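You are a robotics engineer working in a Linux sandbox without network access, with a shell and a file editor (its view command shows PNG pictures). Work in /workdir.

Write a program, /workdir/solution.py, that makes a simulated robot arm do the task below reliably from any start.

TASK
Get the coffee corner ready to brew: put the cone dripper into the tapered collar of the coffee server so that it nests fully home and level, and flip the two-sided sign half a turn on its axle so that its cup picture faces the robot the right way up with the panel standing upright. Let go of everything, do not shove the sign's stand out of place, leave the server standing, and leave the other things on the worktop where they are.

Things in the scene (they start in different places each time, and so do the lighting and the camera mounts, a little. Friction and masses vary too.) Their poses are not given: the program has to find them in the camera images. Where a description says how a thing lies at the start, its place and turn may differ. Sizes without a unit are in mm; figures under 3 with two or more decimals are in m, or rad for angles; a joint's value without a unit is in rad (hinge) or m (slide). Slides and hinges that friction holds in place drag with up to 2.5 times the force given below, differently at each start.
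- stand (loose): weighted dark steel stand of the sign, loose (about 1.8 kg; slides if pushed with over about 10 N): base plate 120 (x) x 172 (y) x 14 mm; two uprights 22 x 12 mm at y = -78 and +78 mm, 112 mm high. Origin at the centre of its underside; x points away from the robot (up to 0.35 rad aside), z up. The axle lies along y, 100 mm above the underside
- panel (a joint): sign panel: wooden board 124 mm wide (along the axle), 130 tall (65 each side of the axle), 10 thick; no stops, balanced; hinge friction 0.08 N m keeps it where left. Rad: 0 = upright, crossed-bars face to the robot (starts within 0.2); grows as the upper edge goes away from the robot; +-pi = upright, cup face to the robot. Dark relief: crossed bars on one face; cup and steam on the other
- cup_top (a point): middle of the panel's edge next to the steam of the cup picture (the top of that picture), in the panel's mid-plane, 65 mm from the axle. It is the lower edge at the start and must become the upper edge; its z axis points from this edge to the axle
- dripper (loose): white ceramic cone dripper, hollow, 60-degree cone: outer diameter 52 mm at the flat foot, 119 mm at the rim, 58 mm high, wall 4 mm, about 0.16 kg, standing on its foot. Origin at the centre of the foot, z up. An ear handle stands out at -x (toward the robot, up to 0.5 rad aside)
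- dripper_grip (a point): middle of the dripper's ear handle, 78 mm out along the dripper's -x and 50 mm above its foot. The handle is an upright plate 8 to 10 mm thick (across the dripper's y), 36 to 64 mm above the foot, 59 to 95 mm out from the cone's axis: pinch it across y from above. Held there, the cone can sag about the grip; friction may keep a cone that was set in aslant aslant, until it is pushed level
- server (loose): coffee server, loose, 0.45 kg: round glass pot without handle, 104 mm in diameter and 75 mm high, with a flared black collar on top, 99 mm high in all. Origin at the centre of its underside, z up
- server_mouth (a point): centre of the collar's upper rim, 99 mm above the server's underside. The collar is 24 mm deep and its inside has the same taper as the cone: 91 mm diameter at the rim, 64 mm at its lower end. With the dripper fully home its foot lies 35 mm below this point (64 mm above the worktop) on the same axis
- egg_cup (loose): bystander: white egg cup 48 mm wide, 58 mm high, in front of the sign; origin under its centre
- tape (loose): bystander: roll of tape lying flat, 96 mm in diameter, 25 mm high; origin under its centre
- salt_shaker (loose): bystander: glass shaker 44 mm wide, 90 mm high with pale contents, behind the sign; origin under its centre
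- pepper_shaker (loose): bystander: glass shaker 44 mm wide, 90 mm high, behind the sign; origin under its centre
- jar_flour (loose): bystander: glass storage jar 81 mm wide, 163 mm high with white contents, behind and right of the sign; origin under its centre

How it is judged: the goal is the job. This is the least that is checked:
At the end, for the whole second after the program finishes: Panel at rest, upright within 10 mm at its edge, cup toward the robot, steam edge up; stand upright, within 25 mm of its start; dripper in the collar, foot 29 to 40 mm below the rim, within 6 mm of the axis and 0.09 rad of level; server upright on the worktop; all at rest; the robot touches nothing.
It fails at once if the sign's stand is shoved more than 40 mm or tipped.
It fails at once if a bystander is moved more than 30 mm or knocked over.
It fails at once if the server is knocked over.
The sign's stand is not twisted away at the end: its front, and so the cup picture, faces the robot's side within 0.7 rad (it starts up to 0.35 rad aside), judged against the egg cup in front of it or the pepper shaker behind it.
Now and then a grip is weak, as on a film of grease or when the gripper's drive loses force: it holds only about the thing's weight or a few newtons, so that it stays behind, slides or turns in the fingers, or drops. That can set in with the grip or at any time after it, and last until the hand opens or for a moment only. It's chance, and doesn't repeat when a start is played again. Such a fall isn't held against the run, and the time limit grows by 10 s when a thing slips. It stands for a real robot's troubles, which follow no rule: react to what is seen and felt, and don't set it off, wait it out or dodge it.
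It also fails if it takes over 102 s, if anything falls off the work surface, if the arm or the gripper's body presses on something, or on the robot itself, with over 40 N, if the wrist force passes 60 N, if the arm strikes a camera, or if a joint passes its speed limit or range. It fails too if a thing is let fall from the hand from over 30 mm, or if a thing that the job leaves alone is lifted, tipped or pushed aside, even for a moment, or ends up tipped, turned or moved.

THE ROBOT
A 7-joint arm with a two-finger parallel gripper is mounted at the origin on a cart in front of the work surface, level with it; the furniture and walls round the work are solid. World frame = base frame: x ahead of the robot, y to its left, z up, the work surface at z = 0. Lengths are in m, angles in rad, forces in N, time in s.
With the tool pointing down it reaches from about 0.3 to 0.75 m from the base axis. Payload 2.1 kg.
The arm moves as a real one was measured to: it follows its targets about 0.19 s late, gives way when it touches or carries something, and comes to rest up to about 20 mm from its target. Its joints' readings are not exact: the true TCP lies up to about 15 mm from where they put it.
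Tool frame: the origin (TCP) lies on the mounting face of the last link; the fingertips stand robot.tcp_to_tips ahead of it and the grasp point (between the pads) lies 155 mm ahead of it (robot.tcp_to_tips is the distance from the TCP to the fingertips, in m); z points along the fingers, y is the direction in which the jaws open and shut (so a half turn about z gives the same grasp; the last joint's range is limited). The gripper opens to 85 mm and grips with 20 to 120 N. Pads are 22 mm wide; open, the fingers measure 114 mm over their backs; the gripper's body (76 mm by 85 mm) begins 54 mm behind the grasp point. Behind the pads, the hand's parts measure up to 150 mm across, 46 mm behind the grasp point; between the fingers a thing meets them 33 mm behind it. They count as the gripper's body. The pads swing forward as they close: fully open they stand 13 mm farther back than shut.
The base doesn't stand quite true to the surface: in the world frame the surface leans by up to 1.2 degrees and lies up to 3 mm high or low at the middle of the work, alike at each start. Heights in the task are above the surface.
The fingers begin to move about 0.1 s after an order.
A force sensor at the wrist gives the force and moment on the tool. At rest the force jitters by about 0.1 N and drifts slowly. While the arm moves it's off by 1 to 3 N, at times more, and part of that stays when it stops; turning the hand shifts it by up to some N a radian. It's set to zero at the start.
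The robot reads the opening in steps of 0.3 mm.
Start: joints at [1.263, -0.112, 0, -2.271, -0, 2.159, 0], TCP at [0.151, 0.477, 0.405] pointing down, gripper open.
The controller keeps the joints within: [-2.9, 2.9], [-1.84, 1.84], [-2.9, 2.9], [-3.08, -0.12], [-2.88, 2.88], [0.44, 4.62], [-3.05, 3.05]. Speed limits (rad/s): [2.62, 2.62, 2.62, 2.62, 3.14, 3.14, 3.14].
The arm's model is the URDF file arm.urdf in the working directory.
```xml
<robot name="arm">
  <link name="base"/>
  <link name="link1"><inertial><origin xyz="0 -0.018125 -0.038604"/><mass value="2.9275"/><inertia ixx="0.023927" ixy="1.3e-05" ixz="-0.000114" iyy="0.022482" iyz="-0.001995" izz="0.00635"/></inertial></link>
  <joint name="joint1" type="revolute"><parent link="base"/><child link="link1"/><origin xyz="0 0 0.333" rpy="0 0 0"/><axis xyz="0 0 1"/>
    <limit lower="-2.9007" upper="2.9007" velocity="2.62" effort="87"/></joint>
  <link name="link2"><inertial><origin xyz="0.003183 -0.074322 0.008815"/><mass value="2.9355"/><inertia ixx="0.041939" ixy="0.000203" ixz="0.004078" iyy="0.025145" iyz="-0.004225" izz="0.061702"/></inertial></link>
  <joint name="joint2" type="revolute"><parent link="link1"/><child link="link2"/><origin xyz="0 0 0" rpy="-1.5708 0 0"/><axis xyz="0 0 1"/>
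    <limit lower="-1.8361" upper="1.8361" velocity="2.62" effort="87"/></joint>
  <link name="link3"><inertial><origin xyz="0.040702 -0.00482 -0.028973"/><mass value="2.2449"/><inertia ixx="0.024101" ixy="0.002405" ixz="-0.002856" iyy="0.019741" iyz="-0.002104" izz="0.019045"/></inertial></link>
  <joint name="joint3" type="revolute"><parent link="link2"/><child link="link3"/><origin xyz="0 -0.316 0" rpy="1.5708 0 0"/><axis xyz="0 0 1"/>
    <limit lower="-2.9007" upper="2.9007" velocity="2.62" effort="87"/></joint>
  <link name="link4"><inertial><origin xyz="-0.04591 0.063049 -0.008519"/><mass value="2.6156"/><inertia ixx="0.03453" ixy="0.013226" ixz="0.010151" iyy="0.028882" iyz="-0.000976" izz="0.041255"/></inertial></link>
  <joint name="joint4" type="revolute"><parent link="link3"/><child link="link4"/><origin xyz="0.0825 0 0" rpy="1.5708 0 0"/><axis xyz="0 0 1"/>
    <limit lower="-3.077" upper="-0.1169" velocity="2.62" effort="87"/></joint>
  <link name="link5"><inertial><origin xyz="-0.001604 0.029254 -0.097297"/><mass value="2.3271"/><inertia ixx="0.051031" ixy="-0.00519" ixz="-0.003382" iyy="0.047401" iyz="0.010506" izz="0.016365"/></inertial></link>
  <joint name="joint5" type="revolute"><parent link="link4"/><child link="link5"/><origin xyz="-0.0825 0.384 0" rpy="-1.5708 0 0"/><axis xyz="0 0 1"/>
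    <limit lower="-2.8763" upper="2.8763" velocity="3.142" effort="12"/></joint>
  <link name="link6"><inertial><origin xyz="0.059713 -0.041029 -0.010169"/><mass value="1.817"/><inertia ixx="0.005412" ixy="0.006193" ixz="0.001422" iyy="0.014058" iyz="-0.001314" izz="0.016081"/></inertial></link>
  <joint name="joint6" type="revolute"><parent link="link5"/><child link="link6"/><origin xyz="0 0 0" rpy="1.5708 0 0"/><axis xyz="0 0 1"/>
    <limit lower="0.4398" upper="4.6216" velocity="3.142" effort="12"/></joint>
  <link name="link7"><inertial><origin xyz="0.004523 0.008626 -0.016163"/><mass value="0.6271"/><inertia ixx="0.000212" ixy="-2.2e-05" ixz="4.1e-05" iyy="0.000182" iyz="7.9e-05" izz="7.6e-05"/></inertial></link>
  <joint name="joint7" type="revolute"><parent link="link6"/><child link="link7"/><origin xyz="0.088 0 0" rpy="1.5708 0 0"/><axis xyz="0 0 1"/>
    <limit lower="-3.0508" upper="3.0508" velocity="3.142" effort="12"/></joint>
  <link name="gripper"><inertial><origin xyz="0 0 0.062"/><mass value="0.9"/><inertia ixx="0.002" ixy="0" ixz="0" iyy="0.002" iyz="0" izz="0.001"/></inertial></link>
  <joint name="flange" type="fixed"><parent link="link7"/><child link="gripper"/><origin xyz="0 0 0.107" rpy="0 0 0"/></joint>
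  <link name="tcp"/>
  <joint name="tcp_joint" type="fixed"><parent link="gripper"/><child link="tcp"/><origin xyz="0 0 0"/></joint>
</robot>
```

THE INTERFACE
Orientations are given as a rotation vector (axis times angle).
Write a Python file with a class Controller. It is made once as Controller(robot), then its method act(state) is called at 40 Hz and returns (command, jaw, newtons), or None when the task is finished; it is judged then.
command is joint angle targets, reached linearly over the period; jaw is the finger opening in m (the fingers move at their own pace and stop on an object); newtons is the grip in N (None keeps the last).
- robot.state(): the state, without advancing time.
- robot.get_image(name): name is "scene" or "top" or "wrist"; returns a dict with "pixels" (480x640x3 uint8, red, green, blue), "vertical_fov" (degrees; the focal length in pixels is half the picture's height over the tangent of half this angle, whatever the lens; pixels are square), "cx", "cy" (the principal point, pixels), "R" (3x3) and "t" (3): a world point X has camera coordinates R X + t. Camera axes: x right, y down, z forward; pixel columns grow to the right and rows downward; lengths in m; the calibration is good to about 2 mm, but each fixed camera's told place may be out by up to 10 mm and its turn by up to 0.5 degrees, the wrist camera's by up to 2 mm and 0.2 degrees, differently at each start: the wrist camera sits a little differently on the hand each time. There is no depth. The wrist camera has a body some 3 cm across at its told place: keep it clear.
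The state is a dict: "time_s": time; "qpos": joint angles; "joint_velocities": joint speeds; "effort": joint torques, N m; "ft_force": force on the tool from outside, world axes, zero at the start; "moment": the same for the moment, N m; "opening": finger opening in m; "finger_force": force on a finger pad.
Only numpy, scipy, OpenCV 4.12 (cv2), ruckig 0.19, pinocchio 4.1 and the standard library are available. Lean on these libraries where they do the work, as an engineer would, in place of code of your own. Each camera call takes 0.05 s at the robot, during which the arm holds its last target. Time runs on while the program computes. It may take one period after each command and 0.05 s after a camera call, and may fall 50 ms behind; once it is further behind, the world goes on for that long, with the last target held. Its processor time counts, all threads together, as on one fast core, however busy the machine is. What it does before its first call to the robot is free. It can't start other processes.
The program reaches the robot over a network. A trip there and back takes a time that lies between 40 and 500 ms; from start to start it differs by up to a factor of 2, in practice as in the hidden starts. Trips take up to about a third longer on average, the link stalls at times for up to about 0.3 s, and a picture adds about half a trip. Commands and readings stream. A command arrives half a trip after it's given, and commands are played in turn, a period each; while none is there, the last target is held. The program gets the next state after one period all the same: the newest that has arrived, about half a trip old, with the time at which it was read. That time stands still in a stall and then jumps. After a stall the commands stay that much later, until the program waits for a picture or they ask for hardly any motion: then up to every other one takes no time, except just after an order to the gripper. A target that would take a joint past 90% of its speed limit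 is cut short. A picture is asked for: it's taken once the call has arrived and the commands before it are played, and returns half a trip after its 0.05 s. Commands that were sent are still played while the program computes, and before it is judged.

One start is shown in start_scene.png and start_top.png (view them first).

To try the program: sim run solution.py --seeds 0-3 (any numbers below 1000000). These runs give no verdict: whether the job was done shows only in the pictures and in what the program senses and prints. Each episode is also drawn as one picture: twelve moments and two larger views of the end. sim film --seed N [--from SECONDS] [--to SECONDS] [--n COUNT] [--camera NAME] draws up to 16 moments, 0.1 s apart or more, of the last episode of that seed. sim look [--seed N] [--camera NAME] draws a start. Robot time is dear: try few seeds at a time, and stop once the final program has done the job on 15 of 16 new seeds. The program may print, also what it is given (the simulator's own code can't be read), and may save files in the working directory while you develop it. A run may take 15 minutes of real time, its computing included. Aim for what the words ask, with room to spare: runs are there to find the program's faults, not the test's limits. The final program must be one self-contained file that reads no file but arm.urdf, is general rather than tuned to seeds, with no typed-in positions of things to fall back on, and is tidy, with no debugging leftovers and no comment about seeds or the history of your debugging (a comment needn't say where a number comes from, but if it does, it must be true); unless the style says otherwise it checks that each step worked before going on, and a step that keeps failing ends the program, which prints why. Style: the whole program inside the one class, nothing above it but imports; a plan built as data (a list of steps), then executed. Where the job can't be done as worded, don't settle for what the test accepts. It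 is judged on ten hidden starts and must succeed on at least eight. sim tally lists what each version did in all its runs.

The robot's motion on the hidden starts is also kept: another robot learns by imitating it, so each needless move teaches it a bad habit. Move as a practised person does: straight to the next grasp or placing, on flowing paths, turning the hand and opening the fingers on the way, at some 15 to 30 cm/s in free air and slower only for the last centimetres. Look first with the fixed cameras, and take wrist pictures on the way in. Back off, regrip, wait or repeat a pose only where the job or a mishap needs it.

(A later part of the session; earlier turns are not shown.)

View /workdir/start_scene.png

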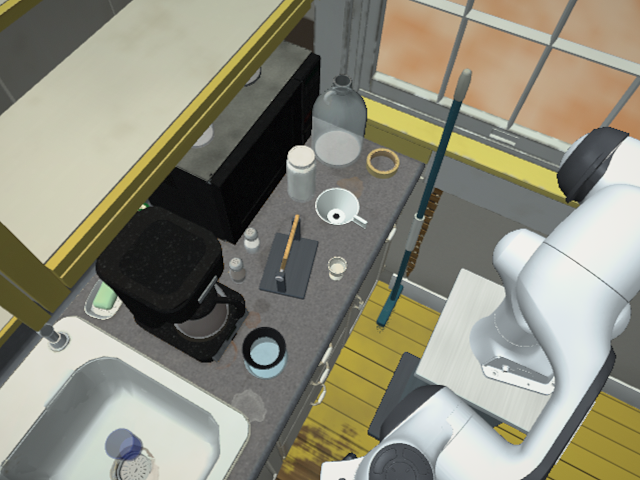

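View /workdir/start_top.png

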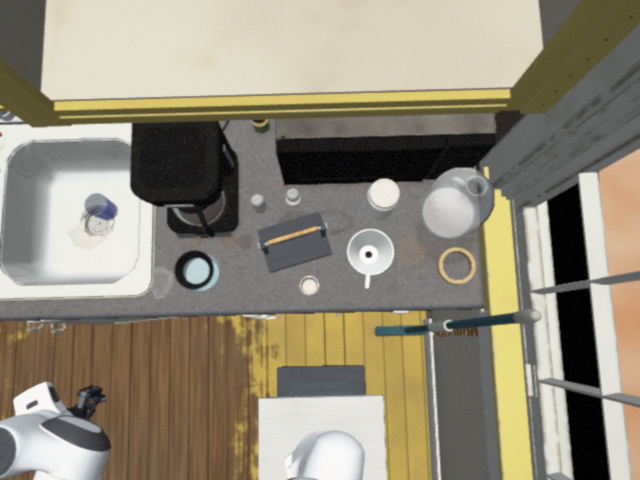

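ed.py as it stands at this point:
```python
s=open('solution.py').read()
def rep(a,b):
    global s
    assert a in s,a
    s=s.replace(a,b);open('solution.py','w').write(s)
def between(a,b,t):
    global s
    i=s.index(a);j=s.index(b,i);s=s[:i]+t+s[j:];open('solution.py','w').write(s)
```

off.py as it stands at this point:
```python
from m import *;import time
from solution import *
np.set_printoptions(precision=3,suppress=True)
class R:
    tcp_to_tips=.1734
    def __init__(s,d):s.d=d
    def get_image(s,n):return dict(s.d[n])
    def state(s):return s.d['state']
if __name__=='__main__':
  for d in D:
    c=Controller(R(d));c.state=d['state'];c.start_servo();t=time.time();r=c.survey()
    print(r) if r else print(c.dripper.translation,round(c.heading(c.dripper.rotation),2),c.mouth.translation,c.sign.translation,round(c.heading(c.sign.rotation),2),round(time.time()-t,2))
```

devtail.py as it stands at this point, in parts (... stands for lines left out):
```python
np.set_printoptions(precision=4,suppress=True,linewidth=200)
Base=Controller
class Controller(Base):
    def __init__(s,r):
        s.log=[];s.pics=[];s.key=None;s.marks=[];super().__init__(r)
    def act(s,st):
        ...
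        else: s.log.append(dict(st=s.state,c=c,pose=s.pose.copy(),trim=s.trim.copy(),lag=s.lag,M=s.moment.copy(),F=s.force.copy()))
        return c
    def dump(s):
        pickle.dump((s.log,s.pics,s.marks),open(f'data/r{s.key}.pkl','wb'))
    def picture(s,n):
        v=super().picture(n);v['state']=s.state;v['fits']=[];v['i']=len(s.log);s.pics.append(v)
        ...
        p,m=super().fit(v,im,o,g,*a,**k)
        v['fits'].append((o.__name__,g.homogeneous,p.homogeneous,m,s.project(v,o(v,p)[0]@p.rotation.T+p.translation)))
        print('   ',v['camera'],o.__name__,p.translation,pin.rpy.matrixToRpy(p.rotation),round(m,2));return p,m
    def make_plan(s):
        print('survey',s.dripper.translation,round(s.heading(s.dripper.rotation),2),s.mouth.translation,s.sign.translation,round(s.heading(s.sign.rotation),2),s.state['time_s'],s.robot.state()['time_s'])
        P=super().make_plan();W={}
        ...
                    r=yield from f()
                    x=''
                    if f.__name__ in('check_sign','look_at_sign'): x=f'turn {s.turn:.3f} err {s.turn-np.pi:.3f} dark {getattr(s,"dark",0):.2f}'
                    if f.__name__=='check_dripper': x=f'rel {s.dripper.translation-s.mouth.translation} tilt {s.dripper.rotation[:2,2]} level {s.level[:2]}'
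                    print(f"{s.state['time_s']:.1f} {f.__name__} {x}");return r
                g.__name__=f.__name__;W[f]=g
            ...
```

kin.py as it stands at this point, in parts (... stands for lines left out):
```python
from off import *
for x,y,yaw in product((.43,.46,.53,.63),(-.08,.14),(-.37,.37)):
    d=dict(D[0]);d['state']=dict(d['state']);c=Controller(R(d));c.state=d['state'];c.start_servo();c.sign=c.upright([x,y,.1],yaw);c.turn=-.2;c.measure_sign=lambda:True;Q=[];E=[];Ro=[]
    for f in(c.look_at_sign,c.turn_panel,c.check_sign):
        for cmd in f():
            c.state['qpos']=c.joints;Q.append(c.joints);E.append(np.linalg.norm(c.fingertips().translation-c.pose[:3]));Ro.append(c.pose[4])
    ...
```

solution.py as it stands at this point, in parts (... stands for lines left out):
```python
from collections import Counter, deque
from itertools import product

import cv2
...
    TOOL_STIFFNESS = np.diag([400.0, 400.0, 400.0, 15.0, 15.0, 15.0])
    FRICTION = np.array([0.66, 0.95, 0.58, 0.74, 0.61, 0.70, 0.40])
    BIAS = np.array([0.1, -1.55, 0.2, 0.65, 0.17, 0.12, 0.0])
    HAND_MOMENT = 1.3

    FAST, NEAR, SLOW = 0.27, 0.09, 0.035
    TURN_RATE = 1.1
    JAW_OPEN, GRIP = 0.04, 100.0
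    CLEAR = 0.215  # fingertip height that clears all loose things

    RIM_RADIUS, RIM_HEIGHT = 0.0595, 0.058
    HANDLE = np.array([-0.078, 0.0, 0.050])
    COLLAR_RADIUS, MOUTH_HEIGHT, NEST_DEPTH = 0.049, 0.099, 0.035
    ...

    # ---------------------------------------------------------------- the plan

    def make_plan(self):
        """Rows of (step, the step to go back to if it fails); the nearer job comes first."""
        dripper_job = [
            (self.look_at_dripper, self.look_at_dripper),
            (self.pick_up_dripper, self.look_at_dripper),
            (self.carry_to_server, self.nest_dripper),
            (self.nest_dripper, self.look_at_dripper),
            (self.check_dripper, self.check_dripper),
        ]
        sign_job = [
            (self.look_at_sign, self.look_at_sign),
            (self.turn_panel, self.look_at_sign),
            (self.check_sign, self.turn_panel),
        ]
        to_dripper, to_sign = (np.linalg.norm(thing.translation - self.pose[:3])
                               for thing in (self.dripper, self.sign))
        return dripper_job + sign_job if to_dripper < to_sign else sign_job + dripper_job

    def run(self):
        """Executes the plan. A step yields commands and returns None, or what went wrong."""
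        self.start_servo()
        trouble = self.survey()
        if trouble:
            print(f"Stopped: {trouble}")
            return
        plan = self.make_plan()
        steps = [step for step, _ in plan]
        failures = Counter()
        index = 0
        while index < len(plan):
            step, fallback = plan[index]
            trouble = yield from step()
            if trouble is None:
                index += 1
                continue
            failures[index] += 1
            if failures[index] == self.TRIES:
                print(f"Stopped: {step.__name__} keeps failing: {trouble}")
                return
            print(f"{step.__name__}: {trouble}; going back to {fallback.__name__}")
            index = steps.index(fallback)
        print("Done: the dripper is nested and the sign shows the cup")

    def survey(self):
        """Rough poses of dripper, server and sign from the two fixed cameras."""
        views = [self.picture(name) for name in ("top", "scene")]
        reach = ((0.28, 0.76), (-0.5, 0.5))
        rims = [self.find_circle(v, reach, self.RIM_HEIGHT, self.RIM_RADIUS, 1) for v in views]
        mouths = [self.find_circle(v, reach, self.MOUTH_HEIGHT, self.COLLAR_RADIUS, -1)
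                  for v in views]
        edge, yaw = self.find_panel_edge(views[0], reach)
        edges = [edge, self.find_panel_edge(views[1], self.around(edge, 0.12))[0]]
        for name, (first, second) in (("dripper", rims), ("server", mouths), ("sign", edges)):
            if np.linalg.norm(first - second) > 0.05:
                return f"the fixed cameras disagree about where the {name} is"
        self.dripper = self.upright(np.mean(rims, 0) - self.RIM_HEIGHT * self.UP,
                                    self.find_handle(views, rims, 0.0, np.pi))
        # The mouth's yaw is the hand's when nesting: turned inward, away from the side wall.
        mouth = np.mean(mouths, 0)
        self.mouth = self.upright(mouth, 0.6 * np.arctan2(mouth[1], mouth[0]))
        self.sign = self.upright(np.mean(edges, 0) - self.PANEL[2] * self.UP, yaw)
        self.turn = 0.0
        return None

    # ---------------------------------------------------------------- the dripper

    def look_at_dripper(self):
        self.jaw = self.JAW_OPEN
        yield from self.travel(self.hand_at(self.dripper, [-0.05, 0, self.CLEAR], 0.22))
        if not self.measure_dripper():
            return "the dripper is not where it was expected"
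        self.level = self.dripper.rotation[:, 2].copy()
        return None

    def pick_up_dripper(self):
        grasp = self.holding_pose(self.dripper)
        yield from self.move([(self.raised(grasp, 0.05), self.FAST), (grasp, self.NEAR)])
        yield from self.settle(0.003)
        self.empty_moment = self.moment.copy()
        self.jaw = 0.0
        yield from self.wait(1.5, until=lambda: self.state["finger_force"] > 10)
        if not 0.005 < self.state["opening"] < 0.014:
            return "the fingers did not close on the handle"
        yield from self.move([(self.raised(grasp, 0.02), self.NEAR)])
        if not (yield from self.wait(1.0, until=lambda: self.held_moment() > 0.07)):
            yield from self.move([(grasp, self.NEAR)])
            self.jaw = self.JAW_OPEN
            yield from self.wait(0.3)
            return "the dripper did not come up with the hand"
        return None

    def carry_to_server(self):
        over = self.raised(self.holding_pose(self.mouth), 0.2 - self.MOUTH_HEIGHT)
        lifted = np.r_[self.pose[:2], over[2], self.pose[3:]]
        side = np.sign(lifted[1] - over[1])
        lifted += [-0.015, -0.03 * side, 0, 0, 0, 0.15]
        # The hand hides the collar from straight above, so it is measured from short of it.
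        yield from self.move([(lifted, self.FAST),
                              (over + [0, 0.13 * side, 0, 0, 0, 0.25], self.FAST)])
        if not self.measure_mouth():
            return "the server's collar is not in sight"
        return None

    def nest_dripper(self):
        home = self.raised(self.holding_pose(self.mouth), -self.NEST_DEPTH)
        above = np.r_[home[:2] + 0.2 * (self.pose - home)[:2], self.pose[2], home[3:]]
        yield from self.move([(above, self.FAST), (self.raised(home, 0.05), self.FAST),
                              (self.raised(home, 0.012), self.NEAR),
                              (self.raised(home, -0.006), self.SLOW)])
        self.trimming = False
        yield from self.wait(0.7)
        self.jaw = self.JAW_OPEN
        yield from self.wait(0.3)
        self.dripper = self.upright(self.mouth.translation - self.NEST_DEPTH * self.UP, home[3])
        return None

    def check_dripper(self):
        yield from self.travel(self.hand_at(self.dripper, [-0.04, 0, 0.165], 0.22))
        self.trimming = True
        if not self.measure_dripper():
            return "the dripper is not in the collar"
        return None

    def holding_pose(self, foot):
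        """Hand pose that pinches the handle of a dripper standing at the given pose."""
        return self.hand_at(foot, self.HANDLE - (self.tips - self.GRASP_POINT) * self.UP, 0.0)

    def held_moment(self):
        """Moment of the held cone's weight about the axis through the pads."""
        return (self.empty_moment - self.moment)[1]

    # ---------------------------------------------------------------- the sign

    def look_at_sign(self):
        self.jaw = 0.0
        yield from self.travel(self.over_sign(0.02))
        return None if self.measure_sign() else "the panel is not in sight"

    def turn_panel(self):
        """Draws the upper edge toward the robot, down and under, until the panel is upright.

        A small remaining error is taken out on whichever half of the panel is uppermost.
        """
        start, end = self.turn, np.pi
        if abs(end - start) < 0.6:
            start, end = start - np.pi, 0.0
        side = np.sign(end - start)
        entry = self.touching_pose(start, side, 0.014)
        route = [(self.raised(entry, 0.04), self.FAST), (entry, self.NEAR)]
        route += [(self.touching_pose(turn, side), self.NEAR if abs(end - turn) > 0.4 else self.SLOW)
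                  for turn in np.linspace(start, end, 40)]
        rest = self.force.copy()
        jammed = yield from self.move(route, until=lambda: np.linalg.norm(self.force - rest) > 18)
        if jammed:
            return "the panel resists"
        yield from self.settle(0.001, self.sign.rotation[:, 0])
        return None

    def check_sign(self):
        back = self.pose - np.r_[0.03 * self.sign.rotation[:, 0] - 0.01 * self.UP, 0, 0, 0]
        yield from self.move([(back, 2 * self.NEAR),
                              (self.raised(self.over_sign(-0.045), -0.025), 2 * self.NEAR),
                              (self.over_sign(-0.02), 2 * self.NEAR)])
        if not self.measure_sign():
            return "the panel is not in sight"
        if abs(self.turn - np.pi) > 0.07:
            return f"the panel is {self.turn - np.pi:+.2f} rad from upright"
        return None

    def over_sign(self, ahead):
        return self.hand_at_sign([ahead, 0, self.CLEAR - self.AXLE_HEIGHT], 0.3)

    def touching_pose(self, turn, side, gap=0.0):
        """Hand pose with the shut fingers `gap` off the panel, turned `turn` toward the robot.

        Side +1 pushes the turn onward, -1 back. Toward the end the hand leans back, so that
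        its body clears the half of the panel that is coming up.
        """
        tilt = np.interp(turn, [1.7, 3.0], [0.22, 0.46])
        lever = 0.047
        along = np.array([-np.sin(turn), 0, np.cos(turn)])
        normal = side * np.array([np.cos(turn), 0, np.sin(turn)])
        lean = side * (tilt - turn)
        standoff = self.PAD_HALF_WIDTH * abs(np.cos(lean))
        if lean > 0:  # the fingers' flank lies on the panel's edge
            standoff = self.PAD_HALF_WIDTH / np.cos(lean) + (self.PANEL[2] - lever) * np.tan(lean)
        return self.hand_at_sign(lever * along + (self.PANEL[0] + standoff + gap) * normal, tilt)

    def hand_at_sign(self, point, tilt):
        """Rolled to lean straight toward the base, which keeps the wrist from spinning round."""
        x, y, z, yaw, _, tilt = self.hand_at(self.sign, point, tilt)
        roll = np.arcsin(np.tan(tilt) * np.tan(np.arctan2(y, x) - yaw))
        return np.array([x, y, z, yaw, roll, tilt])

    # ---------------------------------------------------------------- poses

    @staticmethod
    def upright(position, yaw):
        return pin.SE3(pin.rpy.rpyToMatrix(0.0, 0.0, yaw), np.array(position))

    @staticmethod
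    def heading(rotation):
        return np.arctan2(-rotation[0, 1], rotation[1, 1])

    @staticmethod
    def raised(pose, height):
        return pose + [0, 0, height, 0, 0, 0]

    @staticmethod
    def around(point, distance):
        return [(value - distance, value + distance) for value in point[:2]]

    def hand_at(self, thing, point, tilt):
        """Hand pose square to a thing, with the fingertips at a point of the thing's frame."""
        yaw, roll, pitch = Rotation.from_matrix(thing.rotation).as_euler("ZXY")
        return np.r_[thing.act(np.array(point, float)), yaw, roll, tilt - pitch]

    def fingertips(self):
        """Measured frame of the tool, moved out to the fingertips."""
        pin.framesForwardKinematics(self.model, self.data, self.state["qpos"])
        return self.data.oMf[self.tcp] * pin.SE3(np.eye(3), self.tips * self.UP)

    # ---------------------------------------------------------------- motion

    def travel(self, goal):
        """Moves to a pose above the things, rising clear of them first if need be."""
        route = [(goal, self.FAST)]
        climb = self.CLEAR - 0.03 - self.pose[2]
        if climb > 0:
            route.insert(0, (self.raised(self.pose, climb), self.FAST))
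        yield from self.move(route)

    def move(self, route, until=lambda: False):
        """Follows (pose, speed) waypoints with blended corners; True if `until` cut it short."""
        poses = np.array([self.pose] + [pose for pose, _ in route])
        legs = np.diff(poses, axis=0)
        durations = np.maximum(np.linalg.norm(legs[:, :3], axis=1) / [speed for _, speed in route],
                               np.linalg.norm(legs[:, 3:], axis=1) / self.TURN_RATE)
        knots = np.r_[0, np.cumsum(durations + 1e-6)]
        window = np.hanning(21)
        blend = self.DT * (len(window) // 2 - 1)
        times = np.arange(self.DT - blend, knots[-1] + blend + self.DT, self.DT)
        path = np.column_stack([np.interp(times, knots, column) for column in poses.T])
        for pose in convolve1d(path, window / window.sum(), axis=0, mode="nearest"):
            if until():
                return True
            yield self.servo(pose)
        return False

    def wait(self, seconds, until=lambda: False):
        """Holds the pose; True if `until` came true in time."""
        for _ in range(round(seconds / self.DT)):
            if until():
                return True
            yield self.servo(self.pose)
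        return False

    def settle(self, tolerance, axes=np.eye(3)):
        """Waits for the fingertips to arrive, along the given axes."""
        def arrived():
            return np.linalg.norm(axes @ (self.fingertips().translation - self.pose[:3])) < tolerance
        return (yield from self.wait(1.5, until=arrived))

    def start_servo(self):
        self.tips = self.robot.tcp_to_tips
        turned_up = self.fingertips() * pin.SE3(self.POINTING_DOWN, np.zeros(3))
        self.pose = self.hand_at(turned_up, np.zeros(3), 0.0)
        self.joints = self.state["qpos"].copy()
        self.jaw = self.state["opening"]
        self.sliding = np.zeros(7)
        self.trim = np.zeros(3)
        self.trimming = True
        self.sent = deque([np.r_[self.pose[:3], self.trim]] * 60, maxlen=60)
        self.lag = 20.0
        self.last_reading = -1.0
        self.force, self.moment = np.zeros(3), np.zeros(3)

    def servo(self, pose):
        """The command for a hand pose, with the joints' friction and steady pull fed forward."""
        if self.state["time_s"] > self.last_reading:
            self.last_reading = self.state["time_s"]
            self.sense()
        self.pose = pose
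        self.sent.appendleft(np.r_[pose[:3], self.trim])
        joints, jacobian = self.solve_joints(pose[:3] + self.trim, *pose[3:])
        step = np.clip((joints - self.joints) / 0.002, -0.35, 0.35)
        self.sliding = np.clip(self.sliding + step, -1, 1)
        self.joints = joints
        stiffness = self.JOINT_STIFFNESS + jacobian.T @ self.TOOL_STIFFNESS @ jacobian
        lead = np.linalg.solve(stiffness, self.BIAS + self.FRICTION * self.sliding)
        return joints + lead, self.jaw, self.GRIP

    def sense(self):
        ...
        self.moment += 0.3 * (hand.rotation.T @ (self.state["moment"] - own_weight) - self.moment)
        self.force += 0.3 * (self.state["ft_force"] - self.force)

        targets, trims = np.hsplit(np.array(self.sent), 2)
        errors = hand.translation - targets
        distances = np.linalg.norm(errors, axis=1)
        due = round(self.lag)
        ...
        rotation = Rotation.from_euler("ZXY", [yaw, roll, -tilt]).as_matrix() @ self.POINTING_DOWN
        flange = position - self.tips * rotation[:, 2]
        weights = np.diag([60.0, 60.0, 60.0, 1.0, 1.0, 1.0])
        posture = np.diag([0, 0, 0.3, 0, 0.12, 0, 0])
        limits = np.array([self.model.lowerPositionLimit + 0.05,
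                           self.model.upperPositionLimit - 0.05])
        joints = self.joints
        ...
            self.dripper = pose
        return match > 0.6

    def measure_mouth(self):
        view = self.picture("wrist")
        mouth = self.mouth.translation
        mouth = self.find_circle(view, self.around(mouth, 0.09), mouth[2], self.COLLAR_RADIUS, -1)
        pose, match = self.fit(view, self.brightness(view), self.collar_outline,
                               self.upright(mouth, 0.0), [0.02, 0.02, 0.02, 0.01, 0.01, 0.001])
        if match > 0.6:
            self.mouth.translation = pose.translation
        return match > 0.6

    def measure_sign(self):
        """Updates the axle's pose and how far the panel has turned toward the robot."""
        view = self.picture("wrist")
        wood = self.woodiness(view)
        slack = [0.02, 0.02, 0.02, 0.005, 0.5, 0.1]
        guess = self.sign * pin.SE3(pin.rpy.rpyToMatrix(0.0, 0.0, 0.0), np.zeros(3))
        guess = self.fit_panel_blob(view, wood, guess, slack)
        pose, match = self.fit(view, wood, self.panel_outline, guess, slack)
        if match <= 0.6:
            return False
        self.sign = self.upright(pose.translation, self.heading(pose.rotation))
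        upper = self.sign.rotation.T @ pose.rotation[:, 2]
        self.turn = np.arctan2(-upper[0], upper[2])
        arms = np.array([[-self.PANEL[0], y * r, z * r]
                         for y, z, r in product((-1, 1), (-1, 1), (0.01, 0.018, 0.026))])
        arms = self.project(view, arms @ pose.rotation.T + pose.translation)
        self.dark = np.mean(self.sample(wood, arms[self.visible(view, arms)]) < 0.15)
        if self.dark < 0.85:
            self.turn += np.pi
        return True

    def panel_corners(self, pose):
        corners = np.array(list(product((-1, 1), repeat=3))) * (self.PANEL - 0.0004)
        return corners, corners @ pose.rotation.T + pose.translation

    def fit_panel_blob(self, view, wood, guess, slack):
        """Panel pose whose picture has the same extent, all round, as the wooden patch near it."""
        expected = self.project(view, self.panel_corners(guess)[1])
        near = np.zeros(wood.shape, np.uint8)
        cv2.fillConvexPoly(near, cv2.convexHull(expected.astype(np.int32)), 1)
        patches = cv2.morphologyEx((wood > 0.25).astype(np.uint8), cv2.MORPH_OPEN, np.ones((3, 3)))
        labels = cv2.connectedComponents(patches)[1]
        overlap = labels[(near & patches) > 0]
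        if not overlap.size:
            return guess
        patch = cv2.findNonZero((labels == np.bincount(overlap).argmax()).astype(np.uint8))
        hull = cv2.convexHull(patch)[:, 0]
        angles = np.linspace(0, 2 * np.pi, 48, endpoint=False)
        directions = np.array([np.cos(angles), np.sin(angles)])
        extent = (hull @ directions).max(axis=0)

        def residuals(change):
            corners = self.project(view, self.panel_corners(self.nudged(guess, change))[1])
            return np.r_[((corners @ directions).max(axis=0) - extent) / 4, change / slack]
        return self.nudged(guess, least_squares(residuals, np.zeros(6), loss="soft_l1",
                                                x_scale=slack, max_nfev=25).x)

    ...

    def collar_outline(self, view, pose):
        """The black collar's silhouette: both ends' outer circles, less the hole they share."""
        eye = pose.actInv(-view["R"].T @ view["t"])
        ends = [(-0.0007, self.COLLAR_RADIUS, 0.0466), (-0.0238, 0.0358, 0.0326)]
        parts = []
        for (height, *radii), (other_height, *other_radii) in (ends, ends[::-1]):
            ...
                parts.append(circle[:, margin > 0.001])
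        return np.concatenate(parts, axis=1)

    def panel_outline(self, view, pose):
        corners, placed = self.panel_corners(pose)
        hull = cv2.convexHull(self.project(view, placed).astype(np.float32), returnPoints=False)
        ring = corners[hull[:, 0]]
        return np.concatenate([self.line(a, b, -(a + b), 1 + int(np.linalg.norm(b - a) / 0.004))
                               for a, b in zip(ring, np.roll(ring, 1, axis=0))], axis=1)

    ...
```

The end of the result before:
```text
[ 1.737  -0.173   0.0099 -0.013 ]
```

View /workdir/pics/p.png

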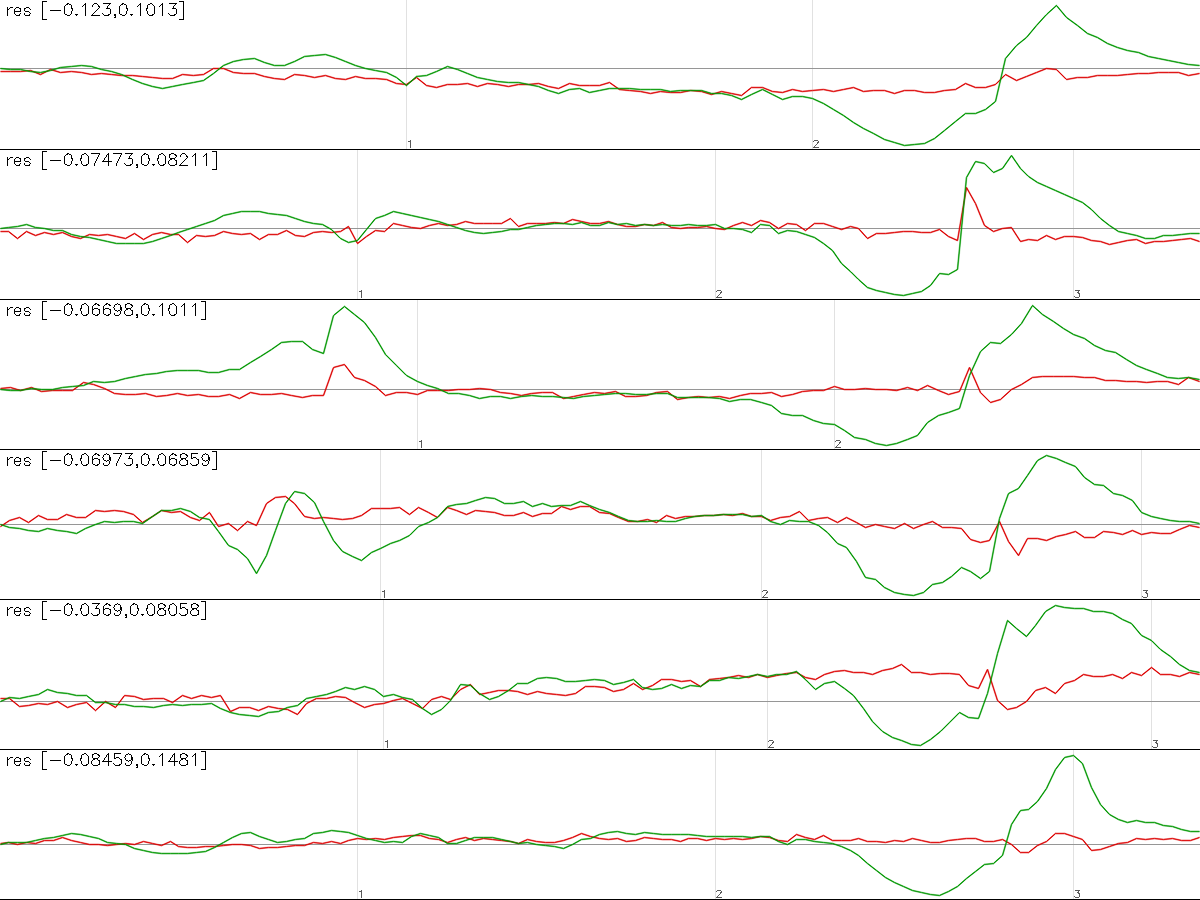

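```bash
cd /workdir; python3 - <<'E'
from ed import *
rep("    HAND_MOMENT = 0.9" if 0 else "    HAND_MOMENT = 1.3\n",'''    # Hand and held cone about the wrist sensor: first moment of mass, and inertia.
    HAND_MOMENT, HAND_INERTIA = 0.176, 0.013
    # The worktop's lean as it appears through the joint readings.
    LEVEL = pin.exp3(np.array([-0.018, -0.032, 0.0]))
''')
rep("JAW_OPEN, GRIP = 0.04, 100.0","JAW_OPEN, FIRM, LIGHT = 0.04, 100.0, 20.0")
rep("    RIM_RADIUS, RIM_HEIGHT = 0.0595, 0.058","    RIM_RADIUS, RIM_HEIGHT, FOOT_RADIUS = 0.0595, 0.058, 0.026")
rep("    def __init__",'''    UNCLEAR = "the fixed cameras do not show dripper, server and sign all standing"
    LOST = "the dripper is not where it should be"
    MISSED = "the fingers have no firm hold on the handle"
    SLIPPED = "the dripper slipped in the fingers"
    NO_COLLAR = "the server's collar is not in sight"
    UNSEATED = "the dripper does not bear on the collar"
    ASLANT = "the dripper is not home and level in the collar"
    NO_PANEL = "the panel is not in sight"
    JAMMED = "the panel does not give way"
    NOT_UPRIGHT = "the panel is not upright with the cup toward the robot"

    def __init__''')
between("    def make_plan","    def touching_pose",'''    def make_plan(self):
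        """The steps in order; the job nearer to the hand comes first."""
        dripper_job = [self.look_at_dripper, self.grip_handle, self.lift_off, self.carry_to_server,
                       self.nest_dripper, self.let_go, self.check_dripper]
        sign_job = [self.look_at_sign, self.turn_panel, self.check_sign]
        to_dripper, to_sign = (np.linalg.norm(thing.translation - self.pose[:3])
                               for thing in (self.dripper, self.sign))
        return dripper_job + sign_job if to_dripper < to_sign else sign_job + dripper_job

    def make_remedies(self, plan):
        """For each trouble: the steps that mend it, and the step at which the plan resumes."""
        look_again = [self.stand_back, self.survey]
        return {
            self.UNCLEAR: ([self.survey], plan[0]),
            self.LOST: (look_again, plan[0]),
            self.MISSED: ([self.set_down, self.let_go], self.look_at_dripper),
            self.SLIPPED: ([self.put_back, self.let_go], plan[0]),
            self.NO_COLLAR: ([self.put_back, self.let_go] + look_again, self.look_at_dripper),
            self.UNSEATED: ([self.seat_deeper], self.let_go),
            self.ASLANT: ([], self.grip_handle),
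            self.NO_PANEL: (look_again, self.look_at_sign),
            self.JAMMED: ([], self.check_sign),
            self.NOT_UPRIGHT: ([], self.turn_panel),
        }

    def run(self):
        """Executes the plan. A step yields commands and returns None, or what went wrong."""
        self.start_servo()
        self.panel_untouched = True
        trouble = yield from self.survey()
        if trouble:
            print(f"Stopped: {trouble}")
            return
        plan = self.make_plan()
        remedies = self.make_remedies(plan)
        failures = Counter()
        pending = deque(plan)
        while pending:
            step = pending.popleft()
            trouble = yield from step()
            if trouble:
                failures[trouble] += 1
                if failures[trouble] == self.TRIES:
                    print(f"Stopped: {step.__name__} keeps failing: {trouble}")
                    return
                print(f"{step.__name__}: {trouble}")
                remedy, resume = remedies[trouble]
                pending = deque(remedy + plan[plan.index(resume):])
        print("Done: the dripper is nested and the sign shows the cup")

    def survey(self):
        """Rough poses of dripper, server and sign from the two fixed cameras."""
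        views = [self.picture(name) for name in ("top", "scene")]
        reach = ((0.28, 0.76), (-0.5, 0.5))
        rims = [self.find_circle(v, reach, self.RIM_HEIGHT, self.RIM_RADIUS, 1) for v in views]
        mouths = [self.find_circle(v, reach, self.MOUTH_HEIGHT, self.COLLAR_RADIUS, -1)
                  for v in views]
        edge, yaw = self.find_panel_edge(views[0], reach)
        edges = [edge, self.find_panel_edge(views[1], self.around(edge, 0.12))[0]]
        if any(np.linalg.norm(first - second) > 0.05 for first, second in (rims, mouths, edges)):
            yield from self.wait(0.5)
            return self.UNCLEAR
        self.dripper = self.upright(np.mean(rims, 0) - self.RIM_HEIGHT * self.UP,
                                    self.find_handle(views, rims, 0.0, np.pi))
        self.mouth = np.mean(mouths, 0)
        self.sign = self.upright(np.mean(edges, 0) - self.PANEL[2] * self.UP, yaw)
        return None

    def stand_back(self):
        """Takes the arm out of the fixed cameras' way."""
        self.jaw = self.JAW_OPEN
        self.panel_untouched = False
        yield from self.travel(self.start_pose)

    # ---------------------------------------------------------------- the dripper

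    def look_at_dripper(self):
        self.jaw = self.JAW_OPEN
        over = self.hand_at(self.dripper, [-0.045, 0, 0.165], 0.22)
        yield from self.travel(self.raised(over, max(self.CLEAR - over[2], 0)))
        if not self.measure_dripper():
            return self.LOST
        if self.dripper.translation[2] < 0.025:
            self.spot = self.dripper
        return None

    def grip_handle(self):
        grasp = self.holding_pose(self.dripper)
        yield from self.move([(self.raised(grasp, 0.05), self.FAST), (grasp, self.NEAR)])
        yield from self.settle(0.003)
        self.empty_moment = self.moment
        self.jaw, self.grip = 0.0, self.FIRM
        yield from self.wait(1.4, until=self.gripping)
        return None if self.gripping() else self.MISSED

    def lift_off(self):
        """Lifts the cone just clear: a sound grip then bears the moment of its weight."""
        start = self.pose[2]

        def lifted():
            return self.fingertips().translation[2] > start + 0.011
        yield from self.move([(self.raised(self.pose, 0.02), self.NEAR)],
                             until=lambda: not self.gripping())
        yield from self.wait(1.2, until=lambda: lifted() or not self.gripping())
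        self.full_moment = self.empty_moment - self.moment
        return None if self.gripping() and self.full_moment > 0.04 else self.MISSED

    def carry_to_server(self):
        """Carries the cone over the sign, and measures the collar before the hand hides it."""
        over = self.raised(self.nested_pose(), 0.135)
        inward = np.sign(self.sign.translation[1] - self.mouth[1])
        lookout = over + [0, 0.125 * inward, 0, 0, 0, 0.25]
        lifted = self.pose + 0.12 * (lookout - self.pose) + [-0.015, 0, 0, 0, 0, 0.12]
        lifted[2] = over[2]
        if (yield from self.move([(lifted, self.FAST), (lookout, self.FAST)], until=self.slipped)):
            return self.SLIPPED
        return None if self.measure_mouth() else self.NO_COLLAR

    def nest_dripper(self):
        home = self.nested_pose()
        above = home + [0.2, 0.2, 0.95, 0, 0, 0.55] * (self.pose - home)
        self.dripper = self.upright(self.mouth - self.NEST_DEPTH * self.LEVEL[:, 2], home[3])
        self.carrying_force = self.force[2]

        def slipped_above_collar():
            return self.fingertips().translation[2] > home[2] + 0.04 and self.slipped()
        route = [(above, self.FAST), (self.raised(home, 0.05), 2 * self.NEAR),
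                 (self.raised(home, 0.012), self.NEAR), (self.raised(home, -0.007), self.SLOW)]
        if (yield from self.move(route, until=slipped_above_collar)):
            return self.SLIPPED
        return (yield from self.feel_seat())

    def seat_deeper(self):
        yield from self.move([(self.raised(self.pose, -0.005), self.SLOW)])
        return (yield from self.feel_seat())

    def feel_seat(self):
        """Waits for the collar to take the cone's weight off the hand."""
        self.trimming = False
        seated = yield from self.wait(
            1.0, until=lambda: self.force[2] > self.carrying_force + 2 or not self.gripping())
        return None if seated or self.force[2] > self.carrying_force + 0.8 else self.UNSEATED

    def let_go(self):
        self.jaw = self.JAW_OPEN
        yield from self.wait(0.25)
        self.trimming = True

    def check_dripper(self):
        trouble = yield from self.look_at_dripper()
        if trouble:
            return trouble
        foot = self.LEVEL.T @ (self.dripper.translation - self.mouth)
        slant = np.linalg.norm(np.cross(self.dripper.rotation[:, 2], self.LEVEL[:, 2]))
        home = np.linalg.norm(foot[:2]) < 0.025 and abs(foot[2] + self.NEST_DEPTH) < 0.008
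        return None if home and slant < 0.05 else self.ASLANT

    def set_down(self):
        """Lowers a cone that has barely left its place."""
        self.trimming = False
        yield from self.move([(self.raised(self.holding_pose(self.dripper), 0.002), self.NEAR)])

    def put_back(self):
        """Returns a slipped cone to its spot on the worktop, the one place known to be free.

        A cone that hangs from the fingers is rolled upright over the far edge of its foot.
        """
        def dropped():
            return self.state["opening"] < 0.004
        route = [(self.raised(self.landing_pose(0.0), 0.12), self.FAST)]
        if np.linalg.norm((route[0][0] - self.pose)[:2]) > 0.04:
            self.panel_untouched = False
            route[:0] = [(self.raised(pose, 0.31 - pose[2]), self.FAST)
                         for pose in (self.pose, route[0][0])]
        yield from self.move(route, until=dropped)
        yield from self.wait(0.8, until=dropped)
        share = (self.empty_moment - self.moment) / 0.1
        sag = 0.0 if share > 0.7 else min(np.arccos(max(share, 0)) - 0.2, np.pi / 3)
        self.grip, self.trimming = self.LIGHT, False
        landing = [(self.landing_pose(pitch), 0.06) for pitch in np.linspace(sag, 0, 12)]
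        first = landing[0][0]
        yield from self.move([(self.raised(first, self.pose[2] - first[2]), self.NEAR)] + landing,
                             until=dropped)
        yield from self.wait(0.2)
        self.dripper = self.spot
        return self.LOST if dropped() else None

    def landing_pose(self, pitch):
        """Hand pose that holds the cone tipped forward by `pitch`, bearing on its foot's edge."""
        edge = np.array([self.FOOT_RADIUS, 0, 0])
        handle = edge + pin.rpy.rpyToMatrix(0.0, pitch, 0.0) @ (self.HANDLE - edge)
        shift = handle - self.HANDLE - [0.012, 0, 0.004]
        return self.holding_pose(self.spot * pin.SE3(np.eye(3), shift))

    def holding_pose(self, foot):
        """Hand pose that pinches the handle of a dripper standing at the given pose."""
        return self.hand_at(foot, self.HANDLE - (self.tips - self.GRASP_POINT) * self.UP, 0.0)

    def nested_pose(self):
        """Hand pose with the cone home, turned just enough to have the handle toward the base."""
        toward_base = 0.7 * np.arctan2(self.mouth[1], self.mouth[0])
        yaw = np.clip(self.pose[3], toward_base - 0.15, toward_base + 0.15)
        return self.holding_pose(self.upright(self.mouth - self.NEST_DEPTH * self.LEVEL[:, 2], yaw))

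    def gripping(self):
        return 0.004 < self.state["opening"] < 0.014 and self.state["finger_force"] > self.FIRM / 2

    def slipped(self):
        return not self.gripping() or self.empty_moment - self.moment < 0.03

    # ---------------------------------------------------------------- the sign

    def look_at_sign(self):
        yield from self.travel(self.over_sign(0.01), jaw=0.0)
        return None if self.measure_sign() else self.NO_PANEL

    def turn_panel(self):
        """Draws the upper edge toward the robot, down and under, until the panel is upright.

        If the cup is already nearly right, its upper edge is nudged the rest of the way.
        """
        if self.sign_is_right():
            return None
        self.panel_untouched = False
        end = 0.0 if self.cup_in_front and abs(self.turn) < 0.6 else np.pi
        side = np.sign(end - self.turn)
        entry = self.touching_pose(self.turn, side, 0.014)
        route = [(self.raised(entry, self.CLEAR - 0.028 - entry[2]), 2 * self.NEAR),
                 (entry, self.NEAR)]
        for turn in np.linspace(self.turn, end, 40):
            speed = self.NEAR if abs(end - turn) > 0.4 else self.SLOW
            route.append((self.touching_pose(turn, side), speed))

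        axle = -side * self.sign.rotation[:, 1]
        free_force = self.force.copy()
        drag = 0.0

        def lean_in():
            """Feeds the hinge's drag, as felt so far, forward; True if the force is too high."""
            nonlocal drag
            push = free_force - self.force
            felt = np.cross(self.fingertips().translation - self.sign.translation, push) @ axle
            drag += 0.06 * (np.clip(felt, -0.2, 0.2) - drag)
            lever = self.pose[:3] - self.sign.translation
            self.push = 0.7 * max(drag, 0) * np.cross(axle, lever) / (lever @ lever)
            self.trimming = np.linalg.norm((self.pose - route[-1][0])[:3]) < 0.012
            self.trim *= 1.0 if self.trimming else 0.95
            return np.linalg.norm(push) > 18
        jammed = yield from self.move(route, until=lean_in)
        self.trimming = True
        if not jammed:
            yield from self.settle(0.001, self.sign.rotation[:, 0])
        self.push = np.zeros(3)
        return self.JAMMED if jammed else None

    def check_sign(self):
        route = [(self.over_sign(-0.02), 2 * self.NEAR)]
        ahead, _, height = self.sign.actInv(self.pose[:3])
        if height < self.PANEL[2]:
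            ahead += 0.028 * np.sign(ahead)
            route[:0] = [(self.hand_at_sign([ahead, 0, height + 0.012], 0.85 * self.pose[5]),
                          2 * self.NEAR),
                         (self.raised(self.over_sign(ahead), -0.025), 2 * self.NEAR)]
            yield from self.move(route)
            if not self.measure_sign():
                return self.NO_PANEL
        return None if self.sign_is_right() else self.NOT_UPRIGHT

    def sign_is_right(self):
        return self.cup_in_front and abs(self.turn) < 0.075

    def over_sign(self, ahead):
        return self.hand_at_sign([ahead, 0, self.CLEAR - self.AXLE_HEIGHT], 0.26)

''')
rep("pin.SE3(pin.rpy.rpyToMatrix(0.0, 0.0, yaw), np.array(position))","pin.SE3(self.LEVEL @ pin.rpy.rpyToMatrix(0.0, 0.0, yaw), np.array(position))")
rep("    @staticmethod\n    def upright(position","    def upright(self, position")
rep("        self.full_moment = self.empty_moment - self.moment\n        return None if self.gripping() and self.full_moment > 0.04 else self.MISSED","        return self.MISSED if self.slipped() else None")
between("    def travel","        poses = np.array([self.pose]",'''    def travel(self, goal, jaw=None):
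        """Moves to a pose above the things, rising clear of them before the jaw changes."""
        route = [(goal, self.FAST)]
        clear = self.CLEAR - 0.03
        if self.pose[2] < clear:
            route.insert(0, (self.raised(self.pose, clear - self.pose[2]), self.FAST))
        for command in self.move(route):
            if jaw is not None and self.pose[2] > clear:
                self.jaw = jaw
            yield command

    def move(self, route, until=lambda: False):
        """Follows (pose, speed) waypoints with blended corners; True if `until` cut it short."""
''')
rep("        self.pose = self.hand_at(turned_up","        self.pose = self.start_pose = self.hand_at(turned_up")
rep('self.jaw = self.state["opening"]\n','self.jaw, self.grip = self.state["opening"], self.FIRM\n        self.push = np.zeros(3)\n')
rep("self.force, self.moment = np.zeros(3), np.zeros(3)","self.twist, self.force, self.moment = np.zeros(6), np.zeros(3), 0.0")
rep('''            self.last_reading = self.state["time_s"]
            self.sense()
''','''            self.feel(self.state["time_s"] - self.last_reading)
            self.learn_tracking()
            self.last_reading = self.state["time_s"]
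''')
rep('''        lead = np.linalg.solve(stiffness, self.BIAS + self.FRICTION * self.sliding)
        return joints + lead, self.jaw, self.GRIP''','''        torque = self.BIAS + self.FRICTION * self.sliding + jacobian.T @ wrench
        return joints + np.linalg.solve(stiffness, torque), self.jaw, self.grip''')
rep("        stiffness = self.JOINT","        fingers = self.tips * self.data.oMf[self.tcp].rotation[:, 2]\n        wrench = np.r_[self.push, np.cross(fingers, self.push)]\n        stiffness = self.JOINT")
between("    def sense","        targets, trims",'''    def feel(self, elapsed):
        """Smooths the wrist force, and the moment about the pads' axis less the hand's share."""
        jacobian = pin.computeFrameJacobian(self.model, self.data, self.state["qpos"], self.tcp,
                                            pin.LOCAL_WORLD_ALIGNED)
        twist = jacobian @ self.state["joint_velocities"]
        linear, angular = np.split((twist - self.twist) / elapsed, 2)
        self.twist = twist
        self.force += 0.3 * (self.state["ft_force"] - self.force)
        if elapsed < 4 * self.DT:
            ahead, across, _ = self.fingertips().rotation.T
            own = (self.HAND_MOMENT * (self.model.gravity.linear - linear) @ ahead
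                   - self.HAND_INERTIA * angular @ across)
            self.moment += 0.25 * (self.state["moment"] @ across - own - self.moment)

    def learn_tracking(self):
        """Learns the arm's delay while it moves fast, and its position error while slow."""
''')
rep("errors = hand.translation - targets","errors = self.fingertips().translation - targets")
rep("        posture = np.diag([0, 0, 0.3, 0, 0.12, 0, 0])\n","        # With the elbow folded to its stop the hand gives up tilt, instead of the arm twisting.\n        folded = np.interp(self.joints[3], [-3.0, -2.9], [15.0, 1.0])\n        posture = folded * np.diag([0, 0, 0.3, 0, 0.12, 0, 0])\n")
between("    def measure_mouth","    def fit_panel_blob",'''    def measure_mouth(self):
        view = self.picture("wrist")
        mouth = self.find_circle(view, self.around(self.mouth, 0.1), self.MOUTH_HEIGHT,
                                 self.COLLAR_RADIUS, -1)
        pose, match = self.fit(view, self.brightness(view), self.collar_outline,
                               self.upright(mouth, 0.0), [0.02, 0.02, 0.02, 0.01, 0.01, 0.001])
        if match > 0.7:
            self.mouth = pose.translation.copy()
        return match > 0.7

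    def measure_sign(self):
        """Updates the axle's pose, the panel's turn toward the robot, and which face is ahead."""
        view = self.picture("wrist")
        wood = self.woodiness(view)
        slack = [0.02, 0.02, 0.02, 0.01, 0.5, 0.1]
        pose, match = None, 0.0
        # Glare can bleach the panel's edge, which leaves only its face looking wooden.
        for turn, face_only in product((0.0, 0.9, -0.9, 1.6), (False, True)):
            corners = partial(self.panel_corners, face_only=face_only)
            guess = self.nudged(self.sign, np.array([0, 0, 0, 0, -turn, 0]))
            guess = self.fit_panel_blob(view, wood, corners, guess, slack)
            found = self.fit(view, wood, partial(self.panel_outline, corners), guess, slack)
            pose, match = max((pose, match), found, key=lambda fitted: fitted[1])
            if match > (0.8 if face_only else 0.93):
                break
        if match <= 0.7 or abs(pose.translation[2] - self.AXLE_HEIGHT) > 0.02:
            return False
        self.sign = self.upright(pose.translation, self.heading(pose.rotation))
        upper = self.sign.rotation.T @ pose.rotation[:, 2]
        self.turn = (np.arctan2(-upper[0], upper[2]) + 0.6) % np.pi - 0.6
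        self.cup_in_front = not self.panel_untouched and self.shows_cup(view, wood)
        return True

    def shows_cup(self, view, wood):
        """Whether the front face bears the cup; only the bars are dark along both diagonals."""
        pose = self.nudged(self.sign, np.array([0, 0, 0, 0, -self.turn, 0]))
        seen = np.sign(self.eye(view, pose)[0])
        diagonals = np.array([[seen * (self.PANEL[0] + 0.001), y * reach, z * reach]
                              for y, z, reach in product((-1, 1), (-1, 1), (0.01, 0.018, 0.026))])
        pixels = self.project(view, diagonals @ pose.rotation.T + pose.translation)
        bars_seen = np.mean(self.sample(wood, pixels) < 0.15) > 0.8
        return bars_seen == (seen > 0)

    @staticmethod
    def eye(view, pose):
        """The camera's place in a thing's frame."""
        return pose.actInv(-view["R"].T @ view["t"])

    def panel_corners(self, view, pose, face_only):
        """The bevelled board's corners, in its own frame and in the picture."""
        faces = [np.sign(self.eye(view, pose)[0])] if face_only else [-1, 1]
        corners = np.array(list(product(faces, (-1, 1), (-1, 1)))) * (self.PANEL - 0.0004)
        return corners, self.project(view, corners @ pose.rotation.T + pose.translation)

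''')
rep("from itertools","from functools import partial\nfrom itertools")
rep("def fit_panel_blob(self, view, wood, guess","def fit_panel_blob(self, view, wood, corners, guess")
rep("expected = self.project(view, self.panel_corners(guess)[1])","expected = corners(view, guess)[1]")
rep('''corners = self.project(view, self.panel_corners(self.nudged(guess, change))[1])
            return np.r_[((corners @''','''pixels = corners(view, self.nudged(guess, change))[1]
            return np.r_[((pixels @''')
between("    def panel_outline","        return np.concatenate([self.line(a",'''    def panel_outline(self, corners, view, pose):
        points, pixels = corners(view, pose)
        ring = points[cv2.convexHull(pixels.astype(np.float32), returnPoints=False)[:, 0]]
''')
rep('        eye = pose.actInv(-view["R"].T @ view["t"])\n',"        eye = self.eye(view, pose)\n")
E
cat > devtail.py <<'E'

import pickle, time
np.set_printoptions(precision=4,suppress=True,linewidth=200)
Base=Controller
class Controller(Base):
    def __init__(s,r):
        s.log=[];s.pics=[];s.key=None;s.marks=[];super().__init__(r)
        for n in 'survey stand_back look_at_dripper grip_handle lift_off carry_to_server nest_dripper seat_deeper let_go check_dripper set_down put_back look_at_sign turn_panel check_sign stand_up'.split():
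            if hasattr(s,n): setattr(s,n,s.wrap(getattr(s,n)))
    def tamper(s,c): return c
    def act(s,st):
        try: c=super().act(st)
        except Exception:
            s.dump();raise
        if c is None: s.dump()
        else:
            c=s.tamper(c)
            s.log.append(dict(st=s.state,c=c,pose=s.pose.copy(),trim=s.trim.copy(),lag=s.lag,M=np.array([0,s.moment,0]),F=s.force.copy()))
        return c
    def dump(s):
        pickle.dump((s.log,s.pics,s.marks),open(f'data/r{s.key}.pkl','wb'))
    def picture(s,n):
        v=super().picture(n);v['state']=s.state;v['fits']=[];v['i']=len(s.log);s.pics.append(v)
        if s.key is None: s.key=int(abs(v['t'].sum())*1e7)%1000000;print('key',s.key)
        return v
    def fit(s,v,im,o,g,*a,**k):
        p,m=super().fit(v,im,o,g,*a,**k);n=getattr(o,'__name__','panel_outline')
        v['fits'].append((n,g.homogeneous,p.homogeneous,m,s.project(v,o(v,p)[0]@p.rotation.T+p.translation)))
        s.note+=f' [{n[:-8]} {p.translation} {m:.2f}]';return p,m
    def wrap(s,f):
        def g():
            n=f.__name__;s.marks.append((len(s.log),n));s.note='';i=len(s.log)
            r=yield from f()
            x=''
            if n=='survey' and not r: x=f'{s.dripper.translation} {s.heading(s.dripper.rotation):.2f} {s.mouth} {s.sign.translation} {s.heading(s.sign.rotation):.2f}'
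            if n in('check_sign','look_at_sign') and hasattr(s,'turn'): x=f'turn {s.turn:.3f} cup {s.cup_in_front}'
            if n=='check_dripper': x=f'rel {s.dripper.translation-s.mouth} slant {(s.LEVEL.T@s.dripper.rotation)[:2,2]}'
            if n=='lift_off': x=f'M {s.empty_moment-s.moment:.3f}'
            if n=='carry_to_server' and len(s.log)>i: x=f'minM {s.empty_moment-max(l["M"][1] for l in s.log[i:]):.3f}'
            if n not in('grip_handle','nest_dripper','let_go','turn_panel'): print(f"{s.state['time_s']:.1f} {n} {x}{s.note}")
            return r
        g.__name__=f.__name__;return g
E
cat > replay.py <<'E'
from off import *;import glob,sys
c=Controller(None);c.tips=.1734;rng=np.random.default_rng(0)
of=c.fit
def fit(*a):
    r=of(*a);ms.append(round(float(r[1]),2));return r
c.fit=fit
for f in sys.argv[1:]:
    for v in pickle.load(open(f,'rb'))[1]:
        if v['fits'] and 'panel' in v['fits'][0][0]:
            p=pin.SE3(v['fits'][-1][2]);c.state=v['state'];c.picture=lambda n:v;c.sign=c.upright(np.r_[p.translation[:2]+rng.uniform(-.025,.025,2),.1],c.heading(p.rotation)+rng.uniform(-.07,.07));c.panel_untouched=False;ms=[];t=time.time()
            print(f,c.measure_sign(),c.sign.translation*1000,round(c.turn,3),c.cup_in_front,ms,round(time.time()-t,3))
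E
python3 replay.py data/b1/run[1-7].pkl; sed -i 's/c.turn=-.2;/c.turn=-.2;c.cup_in_front=False;/' kin.py; python3 kin.py | head -8
```

```text
data/b1/run1.pkl True [548.251  55.392  98.987] 0.079 False [0.96] 0.024
data/b1/run1.pkl True [547.497  54.776  99.417] 0.005 True [1.0] 0.019
data/b1/run2.pkl True [617.141  61.338 100.429] -0.034 False [0.79, 1.0] 0.042
data/b1/run2.pkl True [616.744  62.059 100.665] -0.11 False [0.83, 1.0] 0.041
data/b1/run2.pkl True [616.92   62.165 101.408] 0.035 True [0.77, 1.0] 0.039
data/b1/run2.pkl True [616.573  61.986 101.065] -0.146 True [0.83, 1.0] 0.037
data/b1/run3.pkl True [553.651 -14.313  99.315] 0.163 False [0.96] 0.021
data/b1/run3.pkl True [553.041 -13.771 100.641] -0.095 True [1.0] 0.018
data/b1/run4.pkl True [618.038  53.824  99.294] -0.036 False [0.99] 0.019
data/b1/run4.pkl True [618.432  54.488  99.229] 0.032 True [1.0] 0.019
data/b1/run5.pkl True [600.758  -1.532  98.257] 0.179 False [0.96] 0.021
data/b1/run5.pkl True [600.393  -1.005  99.682] -0.002 True [0.99] 0.019
data/b1/run6.pkl True [451.755 -34.637  99.431] -0.191 False [1.0] 0.02
data/b1/run6.pkl True [451.997 -33.981  99.81 ] -0.024 True [0.99] 0.018
data/b1/run7.pkl True [627.822  41.825 100.743] 0.086 False [0.77, 1.0] 0.037
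data/b1/run7.pkl True [627.097  42.188 101.029] -0.165 False [0.81, 1.0] 0.035
data/b1/run7.pkl True [627.692  42.065 101.141] 0.026 True [0.73, 1.0] 0.036
data/b1/run7.pkl True [627.352  42.07  101.035] -0.093 True [0.82, 1.0] 0.036
0.43 -0.08 -0.37 q4min -3.03 err 0.0425 roll 0.11 [0.776 2.404 0.011 0.682 0.071 5.805 0.248]
0.43 -0.08 0.37 q4min -3.03 err 0.1501 roll 0.35 [ 0.787 13.17   0.014  3.969  0.093 46.426  0.467]
0.43 0.14 -0.37 q4min -3.03 err 0.1176 roll 0.48 [ 0.618  7.316  0.036  2.774  0.241 24.887  0.662]
0.43 0.14 0.37 q4min -3.02 err 0.0001 roll 0.03 [0.638 0.971 0.002 0.564 0.018 1.223 0.095]
0.46 -0.08 -0.37 q4min -2.99 err 0.0001 roll 0.11 [0.744 0.958 0.011 0.652 0.087 1.234 0.277]
0.46 -0.08 0.37 q4min -3.00 err 0.0004 roll 0.34 [0.752 1.048 0.011 0.644 0.086 1.338 0.401]
0.46 0.14 -0.37 q4min -2.99 err 0.0005 roll 0.46 [0.61  1.144 0.032 0.551 0.25  1.461 0.667]
0.46 0.14 0.37 q4min -2.93 err 0.0001 roll 0.04 [0.62  0.854 0.003 0.519 0.021 1.12  0.1  ]
```

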